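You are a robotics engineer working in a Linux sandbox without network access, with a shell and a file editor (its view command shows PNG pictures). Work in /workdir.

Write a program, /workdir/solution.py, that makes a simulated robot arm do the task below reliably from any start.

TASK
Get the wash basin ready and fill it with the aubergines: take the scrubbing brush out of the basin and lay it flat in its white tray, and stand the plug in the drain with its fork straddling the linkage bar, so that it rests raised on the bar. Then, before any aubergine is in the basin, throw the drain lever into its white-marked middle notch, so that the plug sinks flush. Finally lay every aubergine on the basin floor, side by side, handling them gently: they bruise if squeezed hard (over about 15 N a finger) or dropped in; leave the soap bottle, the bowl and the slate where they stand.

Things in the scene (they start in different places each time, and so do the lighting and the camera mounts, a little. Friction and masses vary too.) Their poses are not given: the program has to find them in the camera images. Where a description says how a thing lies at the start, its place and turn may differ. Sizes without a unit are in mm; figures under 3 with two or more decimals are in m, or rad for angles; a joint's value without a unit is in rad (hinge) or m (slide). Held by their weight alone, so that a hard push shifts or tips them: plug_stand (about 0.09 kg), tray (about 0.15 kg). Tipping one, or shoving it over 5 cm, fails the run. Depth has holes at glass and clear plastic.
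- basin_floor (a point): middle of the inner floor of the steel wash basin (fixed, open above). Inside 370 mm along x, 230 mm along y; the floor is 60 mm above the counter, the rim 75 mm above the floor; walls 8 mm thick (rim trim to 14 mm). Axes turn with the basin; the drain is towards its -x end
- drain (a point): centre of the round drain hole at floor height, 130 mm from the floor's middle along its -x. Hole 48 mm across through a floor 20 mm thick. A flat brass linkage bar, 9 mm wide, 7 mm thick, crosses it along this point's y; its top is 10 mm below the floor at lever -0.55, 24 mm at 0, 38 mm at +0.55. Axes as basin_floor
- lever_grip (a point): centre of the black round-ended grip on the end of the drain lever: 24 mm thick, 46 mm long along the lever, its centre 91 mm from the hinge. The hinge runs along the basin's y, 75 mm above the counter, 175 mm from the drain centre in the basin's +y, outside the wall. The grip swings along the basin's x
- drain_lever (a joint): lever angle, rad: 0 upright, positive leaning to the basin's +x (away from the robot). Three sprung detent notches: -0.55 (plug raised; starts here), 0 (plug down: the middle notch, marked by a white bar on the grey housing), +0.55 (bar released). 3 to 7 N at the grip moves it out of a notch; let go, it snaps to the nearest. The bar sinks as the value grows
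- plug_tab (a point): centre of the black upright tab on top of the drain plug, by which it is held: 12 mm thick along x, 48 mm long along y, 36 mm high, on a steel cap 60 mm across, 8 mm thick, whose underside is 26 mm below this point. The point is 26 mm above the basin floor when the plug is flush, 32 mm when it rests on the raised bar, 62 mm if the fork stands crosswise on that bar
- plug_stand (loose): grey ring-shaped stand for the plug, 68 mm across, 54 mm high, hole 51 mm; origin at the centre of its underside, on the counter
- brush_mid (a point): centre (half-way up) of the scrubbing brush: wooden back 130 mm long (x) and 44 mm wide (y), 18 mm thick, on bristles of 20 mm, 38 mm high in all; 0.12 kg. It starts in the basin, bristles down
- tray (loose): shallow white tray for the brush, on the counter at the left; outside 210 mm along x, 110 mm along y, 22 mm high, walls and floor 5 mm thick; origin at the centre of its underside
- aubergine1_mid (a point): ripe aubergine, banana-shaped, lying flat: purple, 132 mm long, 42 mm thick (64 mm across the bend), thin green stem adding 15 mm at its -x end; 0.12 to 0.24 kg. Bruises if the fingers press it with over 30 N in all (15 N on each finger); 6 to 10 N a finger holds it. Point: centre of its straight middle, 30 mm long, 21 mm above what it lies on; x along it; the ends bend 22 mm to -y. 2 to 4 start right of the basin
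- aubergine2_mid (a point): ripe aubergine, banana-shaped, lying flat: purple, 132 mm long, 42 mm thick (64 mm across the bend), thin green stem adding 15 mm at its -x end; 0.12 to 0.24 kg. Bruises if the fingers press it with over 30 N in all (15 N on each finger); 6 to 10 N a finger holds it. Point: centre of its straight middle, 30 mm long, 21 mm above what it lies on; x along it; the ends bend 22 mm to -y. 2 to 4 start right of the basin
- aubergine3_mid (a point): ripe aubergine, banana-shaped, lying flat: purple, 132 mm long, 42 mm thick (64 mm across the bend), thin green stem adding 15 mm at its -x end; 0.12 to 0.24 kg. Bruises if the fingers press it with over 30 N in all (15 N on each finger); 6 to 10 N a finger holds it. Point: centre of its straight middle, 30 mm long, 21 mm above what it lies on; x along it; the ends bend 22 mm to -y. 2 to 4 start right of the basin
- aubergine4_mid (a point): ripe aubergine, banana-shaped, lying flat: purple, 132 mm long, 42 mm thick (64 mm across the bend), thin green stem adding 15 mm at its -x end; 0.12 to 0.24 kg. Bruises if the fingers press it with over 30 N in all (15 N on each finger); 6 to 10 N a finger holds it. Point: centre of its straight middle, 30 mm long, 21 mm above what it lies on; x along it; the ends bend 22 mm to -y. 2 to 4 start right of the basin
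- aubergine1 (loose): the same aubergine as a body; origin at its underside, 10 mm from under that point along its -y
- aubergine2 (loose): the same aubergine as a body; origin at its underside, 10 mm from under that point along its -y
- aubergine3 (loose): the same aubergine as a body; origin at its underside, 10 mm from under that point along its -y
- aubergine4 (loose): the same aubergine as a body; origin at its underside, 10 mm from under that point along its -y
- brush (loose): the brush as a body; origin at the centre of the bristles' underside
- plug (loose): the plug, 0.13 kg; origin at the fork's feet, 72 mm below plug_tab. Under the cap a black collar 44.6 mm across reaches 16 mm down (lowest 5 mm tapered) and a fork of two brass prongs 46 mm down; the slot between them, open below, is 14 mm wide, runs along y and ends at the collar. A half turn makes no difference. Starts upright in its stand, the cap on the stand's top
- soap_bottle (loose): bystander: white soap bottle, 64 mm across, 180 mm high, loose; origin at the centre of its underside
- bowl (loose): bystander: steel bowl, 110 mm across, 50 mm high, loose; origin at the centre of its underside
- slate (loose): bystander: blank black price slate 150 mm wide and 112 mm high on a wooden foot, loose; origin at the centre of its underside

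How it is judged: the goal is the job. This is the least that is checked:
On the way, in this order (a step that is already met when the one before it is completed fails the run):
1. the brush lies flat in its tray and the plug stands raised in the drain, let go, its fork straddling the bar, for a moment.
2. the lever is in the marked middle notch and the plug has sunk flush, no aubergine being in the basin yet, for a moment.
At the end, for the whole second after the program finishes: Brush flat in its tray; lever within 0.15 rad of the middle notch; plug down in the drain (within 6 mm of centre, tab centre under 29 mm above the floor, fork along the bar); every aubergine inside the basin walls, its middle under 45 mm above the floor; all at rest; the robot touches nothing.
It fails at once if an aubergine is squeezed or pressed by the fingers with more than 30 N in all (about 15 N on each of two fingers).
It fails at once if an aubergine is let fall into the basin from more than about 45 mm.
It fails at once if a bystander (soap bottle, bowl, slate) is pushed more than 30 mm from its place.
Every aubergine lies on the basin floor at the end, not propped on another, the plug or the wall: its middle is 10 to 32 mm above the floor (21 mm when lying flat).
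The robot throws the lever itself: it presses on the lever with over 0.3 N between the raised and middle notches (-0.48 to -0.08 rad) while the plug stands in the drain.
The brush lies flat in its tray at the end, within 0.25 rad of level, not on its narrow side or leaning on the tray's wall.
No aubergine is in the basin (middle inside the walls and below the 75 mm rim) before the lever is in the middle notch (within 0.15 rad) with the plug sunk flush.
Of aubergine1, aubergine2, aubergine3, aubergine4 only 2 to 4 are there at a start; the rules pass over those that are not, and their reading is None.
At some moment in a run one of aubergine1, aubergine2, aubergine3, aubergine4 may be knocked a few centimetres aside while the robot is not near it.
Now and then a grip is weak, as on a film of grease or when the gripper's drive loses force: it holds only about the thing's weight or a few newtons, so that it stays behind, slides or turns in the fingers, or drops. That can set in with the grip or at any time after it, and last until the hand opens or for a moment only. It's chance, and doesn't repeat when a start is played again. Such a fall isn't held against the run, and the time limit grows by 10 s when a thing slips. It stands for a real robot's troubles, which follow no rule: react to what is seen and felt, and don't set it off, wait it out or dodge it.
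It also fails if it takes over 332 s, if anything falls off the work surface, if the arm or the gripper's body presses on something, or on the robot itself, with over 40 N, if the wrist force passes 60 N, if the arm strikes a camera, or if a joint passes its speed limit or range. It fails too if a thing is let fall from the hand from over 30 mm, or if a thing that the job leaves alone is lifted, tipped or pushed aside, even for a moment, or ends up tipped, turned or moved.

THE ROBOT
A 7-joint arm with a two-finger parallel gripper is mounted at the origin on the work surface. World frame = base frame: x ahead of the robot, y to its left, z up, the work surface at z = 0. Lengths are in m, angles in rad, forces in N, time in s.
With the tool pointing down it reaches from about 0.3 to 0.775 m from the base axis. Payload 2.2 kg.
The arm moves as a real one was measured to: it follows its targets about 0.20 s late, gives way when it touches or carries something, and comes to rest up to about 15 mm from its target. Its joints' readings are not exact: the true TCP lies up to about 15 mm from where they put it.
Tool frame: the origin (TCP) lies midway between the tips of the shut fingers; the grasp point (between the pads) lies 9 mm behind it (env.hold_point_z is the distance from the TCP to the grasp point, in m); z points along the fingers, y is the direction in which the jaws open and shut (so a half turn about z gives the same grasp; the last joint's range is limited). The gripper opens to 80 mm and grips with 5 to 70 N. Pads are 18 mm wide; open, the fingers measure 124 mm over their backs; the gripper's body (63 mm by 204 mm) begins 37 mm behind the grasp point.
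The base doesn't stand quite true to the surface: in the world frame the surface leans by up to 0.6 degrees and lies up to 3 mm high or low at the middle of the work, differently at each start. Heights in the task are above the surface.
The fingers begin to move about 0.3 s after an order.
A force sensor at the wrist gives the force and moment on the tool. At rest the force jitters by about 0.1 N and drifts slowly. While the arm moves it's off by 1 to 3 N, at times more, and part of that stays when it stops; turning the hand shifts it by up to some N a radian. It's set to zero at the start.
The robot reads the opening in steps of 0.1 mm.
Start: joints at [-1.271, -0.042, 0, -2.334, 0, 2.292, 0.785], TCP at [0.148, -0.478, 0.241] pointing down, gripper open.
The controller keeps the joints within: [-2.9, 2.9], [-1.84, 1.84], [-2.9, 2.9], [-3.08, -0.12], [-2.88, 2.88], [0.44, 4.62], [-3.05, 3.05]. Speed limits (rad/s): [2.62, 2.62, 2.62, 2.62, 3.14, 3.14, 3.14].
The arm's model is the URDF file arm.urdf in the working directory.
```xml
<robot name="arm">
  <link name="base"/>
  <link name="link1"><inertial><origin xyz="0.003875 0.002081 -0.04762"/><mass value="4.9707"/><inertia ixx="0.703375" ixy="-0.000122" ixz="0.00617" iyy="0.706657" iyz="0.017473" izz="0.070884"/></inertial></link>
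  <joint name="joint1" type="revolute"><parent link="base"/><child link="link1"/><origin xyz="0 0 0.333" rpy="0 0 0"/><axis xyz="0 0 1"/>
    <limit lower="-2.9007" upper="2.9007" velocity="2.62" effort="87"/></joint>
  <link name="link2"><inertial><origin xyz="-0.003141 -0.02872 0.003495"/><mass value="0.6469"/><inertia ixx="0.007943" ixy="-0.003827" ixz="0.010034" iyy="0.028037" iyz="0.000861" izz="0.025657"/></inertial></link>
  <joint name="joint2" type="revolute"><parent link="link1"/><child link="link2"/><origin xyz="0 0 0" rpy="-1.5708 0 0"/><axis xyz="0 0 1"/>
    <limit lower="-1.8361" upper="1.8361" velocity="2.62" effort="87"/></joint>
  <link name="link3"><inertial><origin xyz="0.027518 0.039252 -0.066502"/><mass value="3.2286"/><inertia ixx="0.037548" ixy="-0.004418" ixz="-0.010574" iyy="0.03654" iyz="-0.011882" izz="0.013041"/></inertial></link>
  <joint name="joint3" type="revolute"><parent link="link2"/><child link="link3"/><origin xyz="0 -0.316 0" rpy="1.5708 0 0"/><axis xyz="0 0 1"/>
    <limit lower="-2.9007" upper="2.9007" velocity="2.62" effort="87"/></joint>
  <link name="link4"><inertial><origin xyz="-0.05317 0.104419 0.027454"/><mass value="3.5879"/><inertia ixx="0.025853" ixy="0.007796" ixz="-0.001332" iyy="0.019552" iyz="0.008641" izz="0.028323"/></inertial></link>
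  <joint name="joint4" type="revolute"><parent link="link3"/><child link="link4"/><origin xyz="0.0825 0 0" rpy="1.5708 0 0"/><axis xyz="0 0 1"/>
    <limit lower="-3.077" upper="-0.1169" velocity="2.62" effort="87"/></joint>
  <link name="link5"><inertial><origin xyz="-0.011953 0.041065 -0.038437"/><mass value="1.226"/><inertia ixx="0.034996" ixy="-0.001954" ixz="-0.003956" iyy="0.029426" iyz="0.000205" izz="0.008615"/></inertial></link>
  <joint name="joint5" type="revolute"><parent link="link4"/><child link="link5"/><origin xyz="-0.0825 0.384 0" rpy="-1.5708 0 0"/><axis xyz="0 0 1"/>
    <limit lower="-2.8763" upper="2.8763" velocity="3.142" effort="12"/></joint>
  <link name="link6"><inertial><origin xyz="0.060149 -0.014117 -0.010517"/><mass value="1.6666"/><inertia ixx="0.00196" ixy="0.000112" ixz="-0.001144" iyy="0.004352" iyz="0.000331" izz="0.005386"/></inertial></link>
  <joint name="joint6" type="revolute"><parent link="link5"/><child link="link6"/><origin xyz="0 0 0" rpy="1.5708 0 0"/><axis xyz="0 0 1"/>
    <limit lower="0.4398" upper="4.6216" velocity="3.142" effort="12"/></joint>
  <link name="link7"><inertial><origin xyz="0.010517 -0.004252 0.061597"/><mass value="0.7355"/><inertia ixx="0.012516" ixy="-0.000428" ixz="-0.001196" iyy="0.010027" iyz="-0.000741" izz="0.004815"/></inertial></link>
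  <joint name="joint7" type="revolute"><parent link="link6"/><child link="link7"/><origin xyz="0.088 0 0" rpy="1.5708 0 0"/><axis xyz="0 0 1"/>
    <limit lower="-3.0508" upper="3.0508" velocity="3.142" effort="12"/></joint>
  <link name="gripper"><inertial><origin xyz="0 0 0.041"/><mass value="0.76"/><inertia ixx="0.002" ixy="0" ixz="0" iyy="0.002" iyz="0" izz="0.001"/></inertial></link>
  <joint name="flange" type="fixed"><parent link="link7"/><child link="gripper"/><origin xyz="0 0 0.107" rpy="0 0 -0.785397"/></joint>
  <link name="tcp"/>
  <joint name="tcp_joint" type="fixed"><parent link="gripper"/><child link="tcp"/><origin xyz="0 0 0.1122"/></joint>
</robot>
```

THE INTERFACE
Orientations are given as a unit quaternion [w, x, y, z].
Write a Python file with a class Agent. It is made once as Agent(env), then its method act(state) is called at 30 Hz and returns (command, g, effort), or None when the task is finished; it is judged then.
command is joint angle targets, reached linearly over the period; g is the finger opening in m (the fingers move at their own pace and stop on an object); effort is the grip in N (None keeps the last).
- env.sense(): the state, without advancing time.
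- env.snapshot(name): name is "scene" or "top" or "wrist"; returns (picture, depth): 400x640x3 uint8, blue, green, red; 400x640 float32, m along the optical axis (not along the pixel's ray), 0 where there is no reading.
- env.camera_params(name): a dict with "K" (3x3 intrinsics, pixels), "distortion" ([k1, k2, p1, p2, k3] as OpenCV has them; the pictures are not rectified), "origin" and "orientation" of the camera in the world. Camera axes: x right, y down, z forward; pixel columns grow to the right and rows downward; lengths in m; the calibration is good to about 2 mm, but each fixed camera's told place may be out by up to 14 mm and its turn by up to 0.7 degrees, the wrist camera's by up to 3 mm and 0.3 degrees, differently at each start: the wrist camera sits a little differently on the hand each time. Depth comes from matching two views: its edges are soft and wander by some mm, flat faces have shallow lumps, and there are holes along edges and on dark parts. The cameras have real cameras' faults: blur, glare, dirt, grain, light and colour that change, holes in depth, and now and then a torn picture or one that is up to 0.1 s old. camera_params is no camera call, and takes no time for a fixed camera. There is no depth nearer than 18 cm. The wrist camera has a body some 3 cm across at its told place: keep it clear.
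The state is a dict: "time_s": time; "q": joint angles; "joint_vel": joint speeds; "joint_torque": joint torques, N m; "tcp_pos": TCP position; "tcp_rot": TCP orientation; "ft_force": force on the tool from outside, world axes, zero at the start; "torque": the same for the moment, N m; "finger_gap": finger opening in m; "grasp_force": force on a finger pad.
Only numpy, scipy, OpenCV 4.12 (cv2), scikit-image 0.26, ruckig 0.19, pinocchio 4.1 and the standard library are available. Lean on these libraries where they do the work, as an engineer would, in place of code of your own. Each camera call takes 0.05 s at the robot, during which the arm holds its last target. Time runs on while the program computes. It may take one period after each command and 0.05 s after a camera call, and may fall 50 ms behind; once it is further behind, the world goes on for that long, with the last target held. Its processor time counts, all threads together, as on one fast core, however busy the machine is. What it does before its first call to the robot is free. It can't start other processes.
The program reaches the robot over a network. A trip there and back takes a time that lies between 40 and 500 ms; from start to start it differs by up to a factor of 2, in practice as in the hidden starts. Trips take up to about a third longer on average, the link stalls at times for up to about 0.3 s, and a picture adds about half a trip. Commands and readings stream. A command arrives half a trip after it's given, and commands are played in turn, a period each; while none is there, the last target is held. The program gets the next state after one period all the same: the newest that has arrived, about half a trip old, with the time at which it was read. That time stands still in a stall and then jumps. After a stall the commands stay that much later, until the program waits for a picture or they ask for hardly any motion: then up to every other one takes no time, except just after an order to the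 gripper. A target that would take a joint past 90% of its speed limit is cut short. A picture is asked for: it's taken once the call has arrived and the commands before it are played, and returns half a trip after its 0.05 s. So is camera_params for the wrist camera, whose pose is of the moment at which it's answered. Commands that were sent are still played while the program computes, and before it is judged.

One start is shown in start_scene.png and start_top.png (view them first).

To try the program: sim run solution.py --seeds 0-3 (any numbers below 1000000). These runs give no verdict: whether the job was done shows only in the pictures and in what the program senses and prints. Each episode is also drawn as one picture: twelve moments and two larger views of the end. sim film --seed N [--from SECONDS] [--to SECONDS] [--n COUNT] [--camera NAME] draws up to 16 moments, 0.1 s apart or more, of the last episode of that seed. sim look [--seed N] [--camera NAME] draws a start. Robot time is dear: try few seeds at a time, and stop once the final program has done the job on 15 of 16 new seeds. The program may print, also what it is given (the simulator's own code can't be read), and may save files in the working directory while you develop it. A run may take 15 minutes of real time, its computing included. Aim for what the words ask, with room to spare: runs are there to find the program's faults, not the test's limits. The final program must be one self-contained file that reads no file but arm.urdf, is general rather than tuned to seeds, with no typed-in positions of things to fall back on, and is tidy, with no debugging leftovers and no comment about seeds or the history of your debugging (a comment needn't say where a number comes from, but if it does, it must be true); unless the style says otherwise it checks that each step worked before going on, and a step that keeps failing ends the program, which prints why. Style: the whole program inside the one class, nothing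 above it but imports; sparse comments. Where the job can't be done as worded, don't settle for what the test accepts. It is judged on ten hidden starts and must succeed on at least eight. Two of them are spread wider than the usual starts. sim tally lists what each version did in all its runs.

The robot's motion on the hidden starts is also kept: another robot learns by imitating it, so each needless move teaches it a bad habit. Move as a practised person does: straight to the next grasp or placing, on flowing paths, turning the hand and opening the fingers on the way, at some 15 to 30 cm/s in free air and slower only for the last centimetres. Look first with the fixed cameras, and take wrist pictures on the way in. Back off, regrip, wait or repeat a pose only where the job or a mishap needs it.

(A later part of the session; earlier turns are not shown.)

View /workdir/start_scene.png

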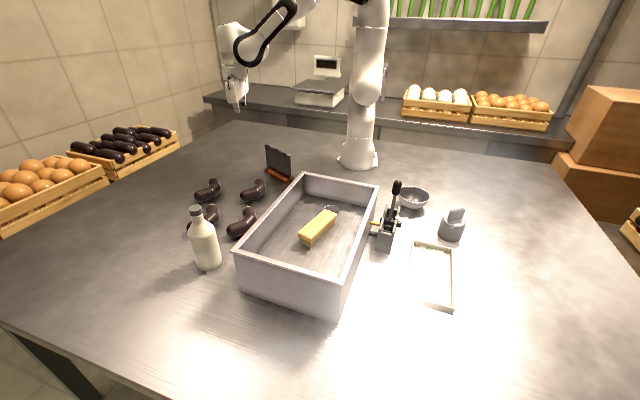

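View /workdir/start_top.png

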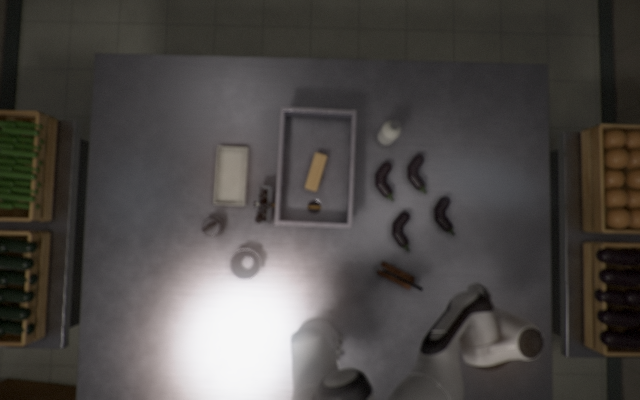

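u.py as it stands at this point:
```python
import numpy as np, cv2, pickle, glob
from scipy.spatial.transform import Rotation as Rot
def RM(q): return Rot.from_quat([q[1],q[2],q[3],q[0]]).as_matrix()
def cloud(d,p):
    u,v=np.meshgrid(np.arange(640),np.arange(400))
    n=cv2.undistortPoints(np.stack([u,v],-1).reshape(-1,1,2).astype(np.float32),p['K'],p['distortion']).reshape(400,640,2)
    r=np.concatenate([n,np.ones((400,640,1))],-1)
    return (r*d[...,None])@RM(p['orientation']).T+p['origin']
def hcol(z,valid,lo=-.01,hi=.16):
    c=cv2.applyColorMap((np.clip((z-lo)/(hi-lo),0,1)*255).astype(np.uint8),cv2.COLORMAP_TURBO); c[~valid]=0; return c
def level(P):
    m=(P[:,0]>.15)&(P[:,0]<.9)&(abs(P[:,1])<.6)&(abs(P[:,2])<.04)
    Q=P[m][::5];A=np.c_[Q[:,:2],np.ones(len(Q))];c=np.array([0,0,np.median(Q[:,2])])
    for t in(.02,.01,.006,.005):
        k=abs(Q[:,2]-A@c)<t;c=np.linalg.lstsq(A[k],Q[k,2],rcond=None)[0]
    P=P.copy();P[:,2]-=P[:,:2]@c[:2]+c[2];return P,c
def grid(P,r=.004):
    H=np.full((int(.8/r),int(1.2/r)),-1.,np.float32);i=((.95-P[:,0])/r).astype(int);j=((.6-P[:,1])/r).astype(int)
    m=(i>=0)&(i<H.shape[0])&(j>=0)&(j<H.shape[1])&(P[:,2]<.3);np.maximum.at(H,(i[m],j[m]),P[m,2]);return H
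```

```bash
cd /workdir; cat > exp1.py <<'E'
import numpy as np, pickle, time, pinocchio as pin
from scipy.spatial.transform import Rotation as Rot
class Agent:
    def __init__(s, env):
        s.env=env; s.m=pin.buildModelFromUrdf('arm.urdf'); s.d=s.m.createData(); s.f=s.m.getFrameId('tcp'); s.gen=s.run(); s.log=[]; s.pics=[]; s.g=.08
    def ik(s,p,R,q):
        q=q.copy()
        for _ in range(20):
            pin.framesForwardKinematics(s.m,s.d,q);M=s.d.oMf[s.f]
            e=np.r_[p-M.translation,pin.log3(R@M.rotation.T)]
            J=pin.computeFrameJacobian(s.m,s.d,q,s.f,pin.LOCAL_WORLD_ALIGNED)[:,[0,1,3,4,5,6]]
            q[[0,1,3,4,5,6]]+=np.linalg.solve(J,e)
            if abs(e).max()<1e-6:break
        return q
    def act(s,st):
        s.st=st
        try: next(s.gen)
        except StopIteration:
            pickle.dump((s.log,s.pics),open(f'd/exp{int(time.time()*1000)%10**8}.pkl','wb'));return None
        s.log.append((st,s.q.copy(),s.g));return s.q,s.g,10
    def go(s,p,yaw,T,w=.8,pic=True):
        a=s.x.copy();b=np.r_[p,yaw];n=int(T*30)
        for i in range(1,n+1):
            u=i/n;u=u**3*(10-15*u+6*u*u);s.x=a+(b-a)*u
            s.q=s.ik(s.x[:3],Rot.from_euler('xz',[np.pi,s.x[3]]).as_matrix(),s.q);yield
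        for i in range(int(w*30)):yield
        if pic:
            im,d=s.env.snapshot('wrist');st=s.env.sense();s.pics.append((im,d,s.env.camera_params('wrist'),st))
    def run(s):
        s.q=s.st['q'].copy();s.x=np.r_[s.st['tcp_pos'],-1.271]
        yield from s.go([.43,.05,.26],0,2.5)
        yield from s.go([.43,.05,.17],0,1)
        yield from s.go([.43,.05,.17],1.57,1.5)
        yield from s.go([.43,.05,.26],1.57,1)
        yield from s.go([.43,.05,.26],-1.57,2.5)
        yield from s.go([.43,.05,.17],-1.57,1)
        yield from s.go([.43,.05,.24],0,1.5,0,False)
        yield from s.go([.40,.39,.24],0,1.5)
        yield from s.go([.40,.39,.20],1.57,1.5)
        yield from s.go([.58,.39,.22],0,1.5)
        yield from s.go([.56,.05,.24],0,1.5)
        yield from s.go([.53,-.32,.24],0,1.5)
        s.g=0
        yield from s.go([.43,-.32,.16],0,1.5)
        for k in range(3):
            yield from s.go([.43+.002*(k+1),-.32,.16],0,.2,.5,False)
        for k in range(3):
            yield from s.go([.436,-.32+.002*(k+1),.16],0,.2,.5,False)
E
sim run exp1.py --seeds 0
cat > v3.py <<'E'
from u import *
import pinocchio as pin
log,pics=pickle.load(open(sorted(glob.glob('d/exp*.pkl'))[-1],'rb'))
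m=pin.buildModelFromUrdf('arm.urdf');D=m.createData();f=m.getFrameId('tcp')
def fk(q): pin.framesForwardKinematics(m,D,q);return D.oMf[f].translation.copy()
np.set_printoptions(precision=1,suppress=True,linewidth=200)
for i,(st,q,g) in enumerate(log):
    if i%6==0 and (i<260 or i>700): print(i,round(st['time_s'],2),fk(q)*1e3,(st['tcp_pos']-fk(q))*1e3,(st['q']-q)*1e3,st['ft_force'],round(st['finger_gap']*1e3,1))
T=[]
np.set_printoptions(precision=4)
for im,d,p,st in pics:
    P=cloud(d,p);T.append(np.hstack([im,hcol(P[...,2],d>0)]))
cv2.imwrite('a.png',np.vstack([np.hstack(T[i:i+2]) for i in range(0,12,2)]))
E
python3 v3.py
```

View /workdir/a.png

```text
seed 0: ran (37.91 s)
  peaks (forces smoothed over 0.04 s; joint_speed as a share of its limit): {'wrist_N': 2.78, 'joint_speed': 0.64}
seed 0 drawn, picture: /workdir/pics/film_13_0.png
1 run
0 0.0 [ 147.6 -477.5  240.8] [-0. -0. -0.] [-0.   0.5  0.   0.8  0.  -1.3  0. ] [0. 0. 0.] 80.5
6 0.17 [ 149.6 -473.8  241. ] [-2.  -3.7 -0.1] [-6.   8.9 -0.  10.5  0.  -2.6  2.9] [-0.   0.2  0.1] 80.5
12 0.37 [ 158.7 -456.7  241.6] [-11.1 -20.3  -1.3] [-34.3  47.5  -0.   52.9  -0.   -7.6  15.4] [-0.5 -0.1  0.2] 80.2
18 0.57 [ 177.8 -421.   242.9] [-25.6 -50.6  -5.8] [-87.3 124.1  -0.  127.5  -0.  -13.3  36.2] [-0.6 -0.3 -0.8] 80.0
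24 0.77 [ 206.9 -366.8  244.8] [-39.6 -84.8 -10.2] [-159.4  205.2    0.6  196.1   -0.   -11.    43.5] [-2.1 -1.1  0.9] 80.0
30 0.97 [ 243.8 -297.8  247.4] [ -47.9 -110.9  -11.1] [-243.   245.9    4.2  214.5   -0.1    6.1   21.5] [-2.  -1.  -0.6] 80.0
36 1.18 [ 285.3 -220.3  250.2] [ -51.6 -127.4  -10.7] [-330.2  225.8    9.7  174.    -0.    30.2  -23.1] [-0.7 -1.4 -0. ] 80.0
42 1.38 [ 327.1 -142.2  253. ] [ -52.5 -129.5   -9.7] [-381.9  131.    14.3   84.1   -0.1   30.3  -78.2] [-1.2  1.3 -1.2] 80.0
48 1.57 [365.  -71.3 255.6] [ -50.5 -118.    -7.5] [-361.6    1.1   16.   -18.7   -0.    12.6  -81.1] [-2.   0.4 -0.1] 80.0
54 1.77 [395.6 -14.3 257.7] [-46.8 -95.3  -5.9] [-280.9  -94.8   16.1  -96.8   -0.     4.7  -45.7] [-1.9  1.3 -0.6] 80.0
60 1.97 [416.4  24.6 259.1] [-44.3 -69.2  -3.2] [-191.1 -140.1   16.  -134.4   -0.     3.   -13.3] [-1.3 -0.8 -0.2] 80.0
66 2.17 [427.1  44.6 259.8] [-31.8 -38.7   0.1] [-102.7 -114.8   16.1 -108.5   -0.     3.6    0.1] [-3.2 -0.2  0.2] 80.0
72 2.37 [429.9  49.9 260. ] [-18.3 -15.6  -0.4] [-46.7 -63.9  16.1 -63.4  -0.    4.    1.4] [-2.8 -0.3 -0.5] 80.0
78 2.58 [430.  50. 260.] [-8.7 -2.6 -2.2] [-17.3 -23.4  15.1 -28.8  -0.    4.    1.4] [-2.3 -0.8  0.1] 80.0
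84 2.77 [430.  50. 260.] [-5.8 -1.3 -3. ] [-13.4 -11.5  13.  -19.   -0.    4.    1.4] [-2.3 -1.2 -0.6] 80.0
90 2.98 [430.  50. 260.] [-5.4 -1.9 -2.9] [-13.4 -10.9  11.5 -18.1  -0.    4.    1.4] [-2.7 -1.3 -0.1] 80.0
96 3.17 [430.  50. 260.] [-5.4 -1.9 -2.8] [-13.4 -10.9  11.5 -18.1  -0.    4.    1.4] [-2.6 -1.1 -0.3] 80.0
102 3.58 [430.   50.  258.3] [-5.4 -1.9 -1.1] [-13.4 -13.7  11.5 -15.9  -0.   -1.    1.4] [-2.5 -1.  -0.2] 80.0
108 3.77 [430.   50.  241.1] [-5.4 -1.9 15.9] [-13.4 -42.5  11.5   4.9  -0.  -50.8   1.4] [-2.5 -1.1  0.1] 80.0
114 3.97 [430.   50.  209.4] [-4.5 -1.8 42.9] [ -13.4  -91.6   11.5   36.    -0.  -134.3    1.4] [-2.7 -1.   0.5] 80.0
120 4.17 [430.  50. 181.] [-2.8 -1.5 47.4] [ -13.4 -107.6   11.5   34.3   -0.  -147.5    1.4] [-2.5 -1.7  0.6] 80.0
126 4.37 [430.   50.  170.2] [-3.5 -1.5 26.1] [-13.4 -67.2  11.5  12.9   0.  -90.2   1.4] [-3.2 -0.8 -0.8] 80.0
132 4.57 [430.  50. 170.] [-3.5 -1.4  3.8] [-13.4 -12.6  11.5   2.9  -0.  -31.9   1.4] [-2.2 -0.9 -1. ] 80.0
138 4.78 [430.  50. 170.] [-2.8 -1.3 -1.5] [-13.4   2.3  11.5   2.9   0.  -18.1   1.4] [-2.8 -1.2  0.1] 80.0
144 4.97 [430.  50. 170.] [-2.5 -1.3 -1.4] [-13.4   2.3  11.5   2.9  -0.  -16.8   1.4] [-2.5 -1.   0.2] 80.0
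150 5.17 [430.  50. 170.] [-2.5 -1.3 -1.3] [-13.4   2.3  11.5   2.8   0.  -16.7   1.4] [-2.7 -1.1  0. ] 80.0
156 5.58 [430.  50. 170.] [-2.5 -1.3 -1.4] [-13.4   2.3  11.5   2.8  -0.  -16.7  11. ] [-2.6 -1.1 -0. ] 80.0
162 5.78 [430.  50. 170.] [-2.5 -1.2 -1.4] [-13.2   2.3  11.5   2.9   0.  -16.7 121.3] [-2.6 -1.3  0.1] 80.0
168 5.98 [430.  50. 170.] [-2.6 -0.5 -1.3] [-11.5   2.3  11.5   2.9  -0.  -16.7 331.2] [-2.4 -0.9  0.4] 80.0
174 6.18 [430.  50. 170.] [-2.6 -0.3 -1.3] [-11.1   2.3  11.5   2.9   0.  -16.6 508.8] [-3.  -1.7  0.8] 80.0
180 6.38 [430.  50. 170.] [-2.5 -0.3 -1.3] [-11.    2.3  11.5   2.8  -0.  -16.2 583.9] [-2.3 -2.3 -0.3] 80.0
186 6.58 [430.  50. 170.] [-2.4 -0.3 -1.3] [-11.    2.3  11.4   2.9   0.  -15.6 483.7] [-3.1 -3.6  0. ] 80.0
192 6.78 [430.  50. 170.] [-2.3 -0.3 -1.2] [-11.1   2.3  11.3   2.9  -0.  -15.3 293.3] [-2.5 -4.  -0.1] 80.0
198 6.98 [430.  50. 170.] [-2.3 -0.4 -1.2] [-11.    2.3  11.2   2.9  -0.  -15.1 107.8] [-1.8 -3.9  0.3] 80.0
204 7.18 [430.  50. 170.] [-2.3 -0.4 -1.2] [-11.    2.3  11.2   2.9  -0.  -15.1  35.3] [-1.9 -3.7  0.3] 80.0
210 7.38 [430.  50. 170.] [-2.3 -0.4 -1.2] [-11.    2.3  11.2   2.9  -0.  -15.1  21.4] [-1.4 -4.3  0. ] 80.0
216 7.58 [430.  50. 170.] [-2.3 -0.4 -1.2] [-11.1   2.3  11.2   2.9  -0.  -15.1  19. ] [-1.5 -4.  -0. ] 80.0
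222 7.78 [430.  50. 170.] [-2.3 -0.4 -1.3] [-11.    2.3  11.2   2.8  -0.  -15.   18.5] [-1.5 -4.  -0. ] 80.0
228 8.18 [430.   50.  177.8] [-2.3 -0.4 -9. ] [-11.   21.2  11.2  -1.5  -0.    8.2  18.4] [-1.3 -3.9 -0. ] 80.0
234 8.39 [430.   50.  203.9] [ -2.1  -0.3 -34.6] [-11.   79.4  11.2 -19.9  -0.   85.9  18.4] [-1.7 -4.3 -0.3] 80.0
240 8.58 [430.   50.  236.5] [  0.5  -0.1 -55.7] [-11.1 120.6  11.2 -42.5  -0.  158.   18.4] [-1.6 -3.9 -1.5] 80.0
246 8.79 [430.   50.  256.8] [  3.2   0.1 -43.8] [-11.   90.7  11.2 -36.3  -0.  125.3  18.4] [-0.6 -4.  -0.1] 80.0
252 8.99 [430.  50. 260.] [  3.1   0.1 -16.4] [-11.   33.7  11.2 -15.2  -0.   54.8  18.3] [-1.7 -4.7  1.5] 80.0
258 9.18 [430.  50. 260.] [ 1.3 -0.2 -4.9] [-11.    6.7  11.2 -10.1  -0.   26.7  18.3] [-1.8 -4.1  0.5] 80.0
702 25.38 [570.4 227.1 229.6] [ 14.  115.6 -15.4] [157.9 212.2  -6.7 288.4   0.  -89.8 165.9] [-3.1  0.4  0.1] 80.0
708 25.58 [565.6 145.1 234.4] [ 23.3 121.8 -15.6] [184.4 206.5 -10.1 267.2   0.  -80.2 195.6] [-0.5 -0.9 -1.2] 80.0
714 25.78 [562.   83.2 238. ] [ 24.   93.5 -11.7] [158.5 148.  -12.5 183.2   0.  -57.1 172. ] [-2.3 -0.5 -0.1] 80.0
720 25.98 [560.2  53.9 239.8] [16.3 47.2 -7.5] [ 90.8  83.  -13.   99.2   0.  -38.3 106.4] [-3.2 -3.2  0.7] 80.0
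726 26.18 [560.  50. 240.] [ 8.3 28.9 -5.4] [ 62.1  48.9 -13.   56.7   0.  -28.2  73.6] [-2.8 -0.4 -0.1] 80.0
732 26.38 [560.  50. 240.] [ 4.4 10.9 -5.2] [ 31.6  32.2 -13.   34.2   0.  -22.9  38. ] [-2.7 -2.3 -0.1] 80.0
738 26.58 [560.  50. 240.] [ 3.4 -1.9 -4.5] [  9.2  24.9 -13.   25.9   0.  -21.1  17.1] [-2.7 -1.6  0.1] 80.0
744 26.78 [560.  50. 240.] [ 2.9 -0.9 -4.5] [  8.9  23.5 -10.8  24.    0.  -20.3  16.4] [-2.4 -1.3  0.1] 80.0
750 26.92 [560.  50. 240.] [ 2.8 -0.4 -4.6] [  8.9  23.6  -9.9  23.7   0.  -20.   16.4] [-2.5 -1.  -0.1] 80.0
756 27.52 [559.1  39.1 240. ] [ 3.7 10.5 -4.6] [ 28.1  28.3  -9.8  30.1   0.  -21.6  35.6] [-2.4 -1.1 -0.1] 80.0
762 27.73 [555.5  -5.  240. ] [ 7.  52.4 -4.8] [103.1  40.9  -9.9  46.5   0.  -25.7 109.9] [-2.7  0.1 -0.2] 80.0
768 27.93 [549.3 -81.9 240. ] [ 11.9 102.6  -5.2] [194.9  34.3  -9.8  36.5   0.  -22.9 200.9] [-2.2 -0.2 -0.2] 80.0
774 28.12 [ 541.9 -173.2  240. ] [ 15.2 127.1  -4.8] [237.6 -10.8 -10.6 -23.7   0.   -7.2 246. ] [-1.9  1.1  0.4] 80.0
780 28.32 [ 535.3 -254.1  240. ] [  8.  116.6  -3.8] [ 209.2  -76.   -13.7 -112.4    0.    21.1  219.6] [-2.8 -0.4  0.2] 80.0
786 28.42 [ 531.3 -304.4  240. ] [  4.2 124.8  -1.6] [ 211.4 -125.5  -14.5 -179.4    0.    45.1  222.8] [-4.5 -1.8  1.4] 80.0
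792 28.72 [ 530.  -319.7  240. ] [-7.1 42.4 -0.4] [  70.   -81.8  -14.6 -122.2    0.1   53.1   83.9] [-2.8 -2.9  0. ] 80.0
798 28.93 [ 530. -320.  240.] [-2.9 34.9 -3. ] [ 61.6 -57.6 -14.1 -94.6   0.   47.9  67. ] [-1.8  0.3  0. ] 80.0
804 29.12 [ 530. -320.  240.] [-4.3 11.1 -1.4] [ 26.  -31.  -14.  -52.4   0.   33.9  31.1] [-1.6 -1.6  0.4] 80.0
810 29.32 [ 530. -320.  240.] [-5.6  0.1 -2.6] [  9.5 -16.1 -14.  -33.5   0.1  28.4  16.2] [-2.7 -1.5  0.3] 80.0
816 29.52 [ 530. -320.  240.] [-3.7  1.6 -3. ] [  9.5 -12.9 -10.4 -29.7   0.   26.9  16.1] [-2.5 -0.5 -0.3] 80.0
822 29.92 [ 529.4 -320.   239.5] [-2.7  1.9 -2.2] [ 10.  -12.   -9.6 -26.2   0.   24.4  16.6] [-2.6 -0.7 -0. ] 80.0
828 30.12 [ 522.4 -320.   233.9] [4.3 2.  3.4] [16.  -1.9 -9.6  4.1  0.1  4.1 22.5] [-2.4 -0.9 -0.2] 80.0
834 30.15 [ 505.6 -320.   220.5] [21.   2.  16.8] [ 30.6  19.8  -9.6  73.5   0.  -43.7  37.2] [-2.7 -1.1  0.1] 80.0
840 30.52 [ 482.1 -320.   201.7] [41.2  1.  31.2] [  48.2   48.    -9.6  159.4    0.  -109.9   56. ] [-1.9 -1.2  0.8] 49.4
846 30.72 [ 458.  -320.   182.4] [54.9 -0.  38.4] [  61.8   67.6   -9.6  215.5    0.  -160.8   69.4] [-3.  -0.4  0.1] 29.4
852 30.92 [ 439.8 -320.   167.8] [53.3 -2.9 30.6] [  59.1   72.5   -9.6  205.7    0.  -152.9   67.4] [-2.1 -1.4 -0.1] 9.4
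858 31.12 [ 431.2 -320.   160.9] [37.5 -4.1 16.6] [  43.4   60.2   -9.6  147.8    0.  -109.9   52.5] [-2.6 -1.5 -0.4] 0.5
864 31.32 [ 430. -320.  160.] [17.9 -3.4  2.4] [ 24.4  44.1  -9.6  79.6   0.  -58.   33.5] [-2.4 -0.9 -0.3] 0.5
870 31.51 [ 430. -320.  160.] [ 6.4 -2.1 -5. ] [ 14.1  33.4  -9.6  39.3   0.  -27.7  22.8] [-3.1 -0.7  0.4] 0.5
876 31.72 [ 430. -320.  160.] [ 3.2 -0.9 -6. ] [ 12.3  26.7  -9.6  25.5   0.1 -18.7  20.4] [-2.5 -0.8  0. ] 0.5
882 31.82 [ 430. -320.  160.] [ 3.1 -0.7 -5.5] [ 12.3  24.9  -9.6  24.2   0.  -18.3  20.3] [-2.2 -0.9  0.3] 0.5
888 32.11 [ 430.1 -320.   160. ] [ 2.9 -0.7 -5. ] [ 12.3  23.4  -9.6  23.2   0.1 -18.2  20.1] [-2.3 -0.9  0. ] 0.5
894 32.54 [ 432. -320.  160.] [ 1.  -0.7 -5.1] [ 10.1  19.6  -9.6  17.5   0.  -16.2  17.9] [-2.4 -0.8  0.3] 0.5
900 32.74 [ 432. -320.  160.] [ 1.  -0.7 -5. ] [ 10.1  19.6  -9.6  17.5   0.  -15.9  17.9] [-2.3 -0.7  0.2] 0.5
906 32.94 [ 432. -320.  160.] [ 1.  -0.7 -5.1] [ 10.1  19.6  -9.6  17.5   0.1 -15.8  17.9] [-2.5 -0.8  0.2] 0.5
912 33.13 [ 433.6 -320.   160. ] [-0.5 -0.7 -5.1] [  8.4  16.5  -9.6  12.9   0.  -14.3  16.2] [-2.2 -0.9  0.1] 0.5
918 33.34 [ 434. -320.  160.] [-0.9 -0.7 -5. ] [  7.9  15.6  -9.4  11.7   0.1 -13.7  15.7] [-2.2 -1.1  0.3] 0.5
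924 33.54 [ 434. -320.  160.] [-0.5 -0.3 -5. ] [  7.9  15.6  -8.5  11.7   0.1 -13.5  15.7] [-2.5 -0.9  0.1] 0.5
930 33.73 [ 434.1 -320.   160. ] [-0.6 -0.3 -5. ] [  7.8  15.5  -8.4  11.5   0.1 -13.4  15.6] [-2.5 -0.8  0.2] 0.5
936 33.94 [ 436. -320.  160.] [-2.5 -0.3 -5. ] [  5.7  11.7  -8.4   5.9   0.  -11.5  13.5] [-2.6 -0.8  0. ] 0.5
942 34.14 [ 436. -320.  160.] [-2.1  0.1 -5. ] [  5.7  11.7  -7.5   5.9   0.1 -11.2  13.5] [-2.3 -1.3  0.2] 0.5
948 34.33 [ 436. -320.  160.] [-1.9  0.3 -5. ] [  5.7  11.7  -7.    5.9   0.1 -11.1  13.5] [-2.3 -0.8  0. ] 0.5
954 34.39 [ 436.  -318.4  160. ] [-1.9 -1.3 -5. ] [  3.4  14.   -7.    9.3   0.  -12.2  11.2] [-2.5 -1.   0.3] 0.5
960 34.74 [ 436. -318.  160.] [-1.9 -1.7 -5. ] [  2.7  14.6  -7.   10.2   0.  -12.4  10.5] [-2.4 -0.8  0.4] 0.5
966 34.94 [ 436. -318.  160.] [-1.5 -1.  -5. ] [  2.7  14.6  -5.6  10.2   0.  -12.4  10.5] [-2.3 -1.  -0.2] 0.5
972 35.14 [ 436.  -317.9  160. ] [-1.3 -0.9 -5. ] [  2.6  14.7  -5.1  10.3   0.  -12.5  10.4] [-2.3 -0.8 -0. ] 0.5
978 35.34 [ 436. -316.  160.] [-1.3 -2.8 -5. ] [ -0.3  17.5  -5.   14.4   0.  -13.8   7.5] [-2.4 -1.1  0.2] 0.5
984 35.54 [ 436. -316.  160.] [-0.8 -2.2 -5. ] [ -0.3  17.5  -3.8  14.4   0.  -13.8   7.5] [-2.4 -1.2  0.1] 0.5
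990 35.74 [ 436. -316.  160.] [-0.6 -1.9 -5. ] [ -0.3  17.5  -3.1  14.4   0.  -13.8   7.5] [-2.5 -1.3 -0.3] 0.5
996 35.94 [ 436.  -314.4  160. ] [-0.6 -3.5 -5. ] [ -2.7  19.7  -3.1  17.7   0.  -14.9   5.2] [-2.6 -1.3 -0. ] 0.5
1002 36.14 [ 436. -314.  160.] [-0.5 -3.7 -5. ] [ -3.   20.3  -3.   18.6   0.  -15.2   4.5] [-2.6 -1.  -0.1] 0.5
1008 36.34 [ 436. -314.  160.] [ 0.1 -2.9 -5. ] [ -1.2  20.3  -2.8  18.6   0.1 -15.1   4.5] [-2.4 -1.   0. ] 0.5
```

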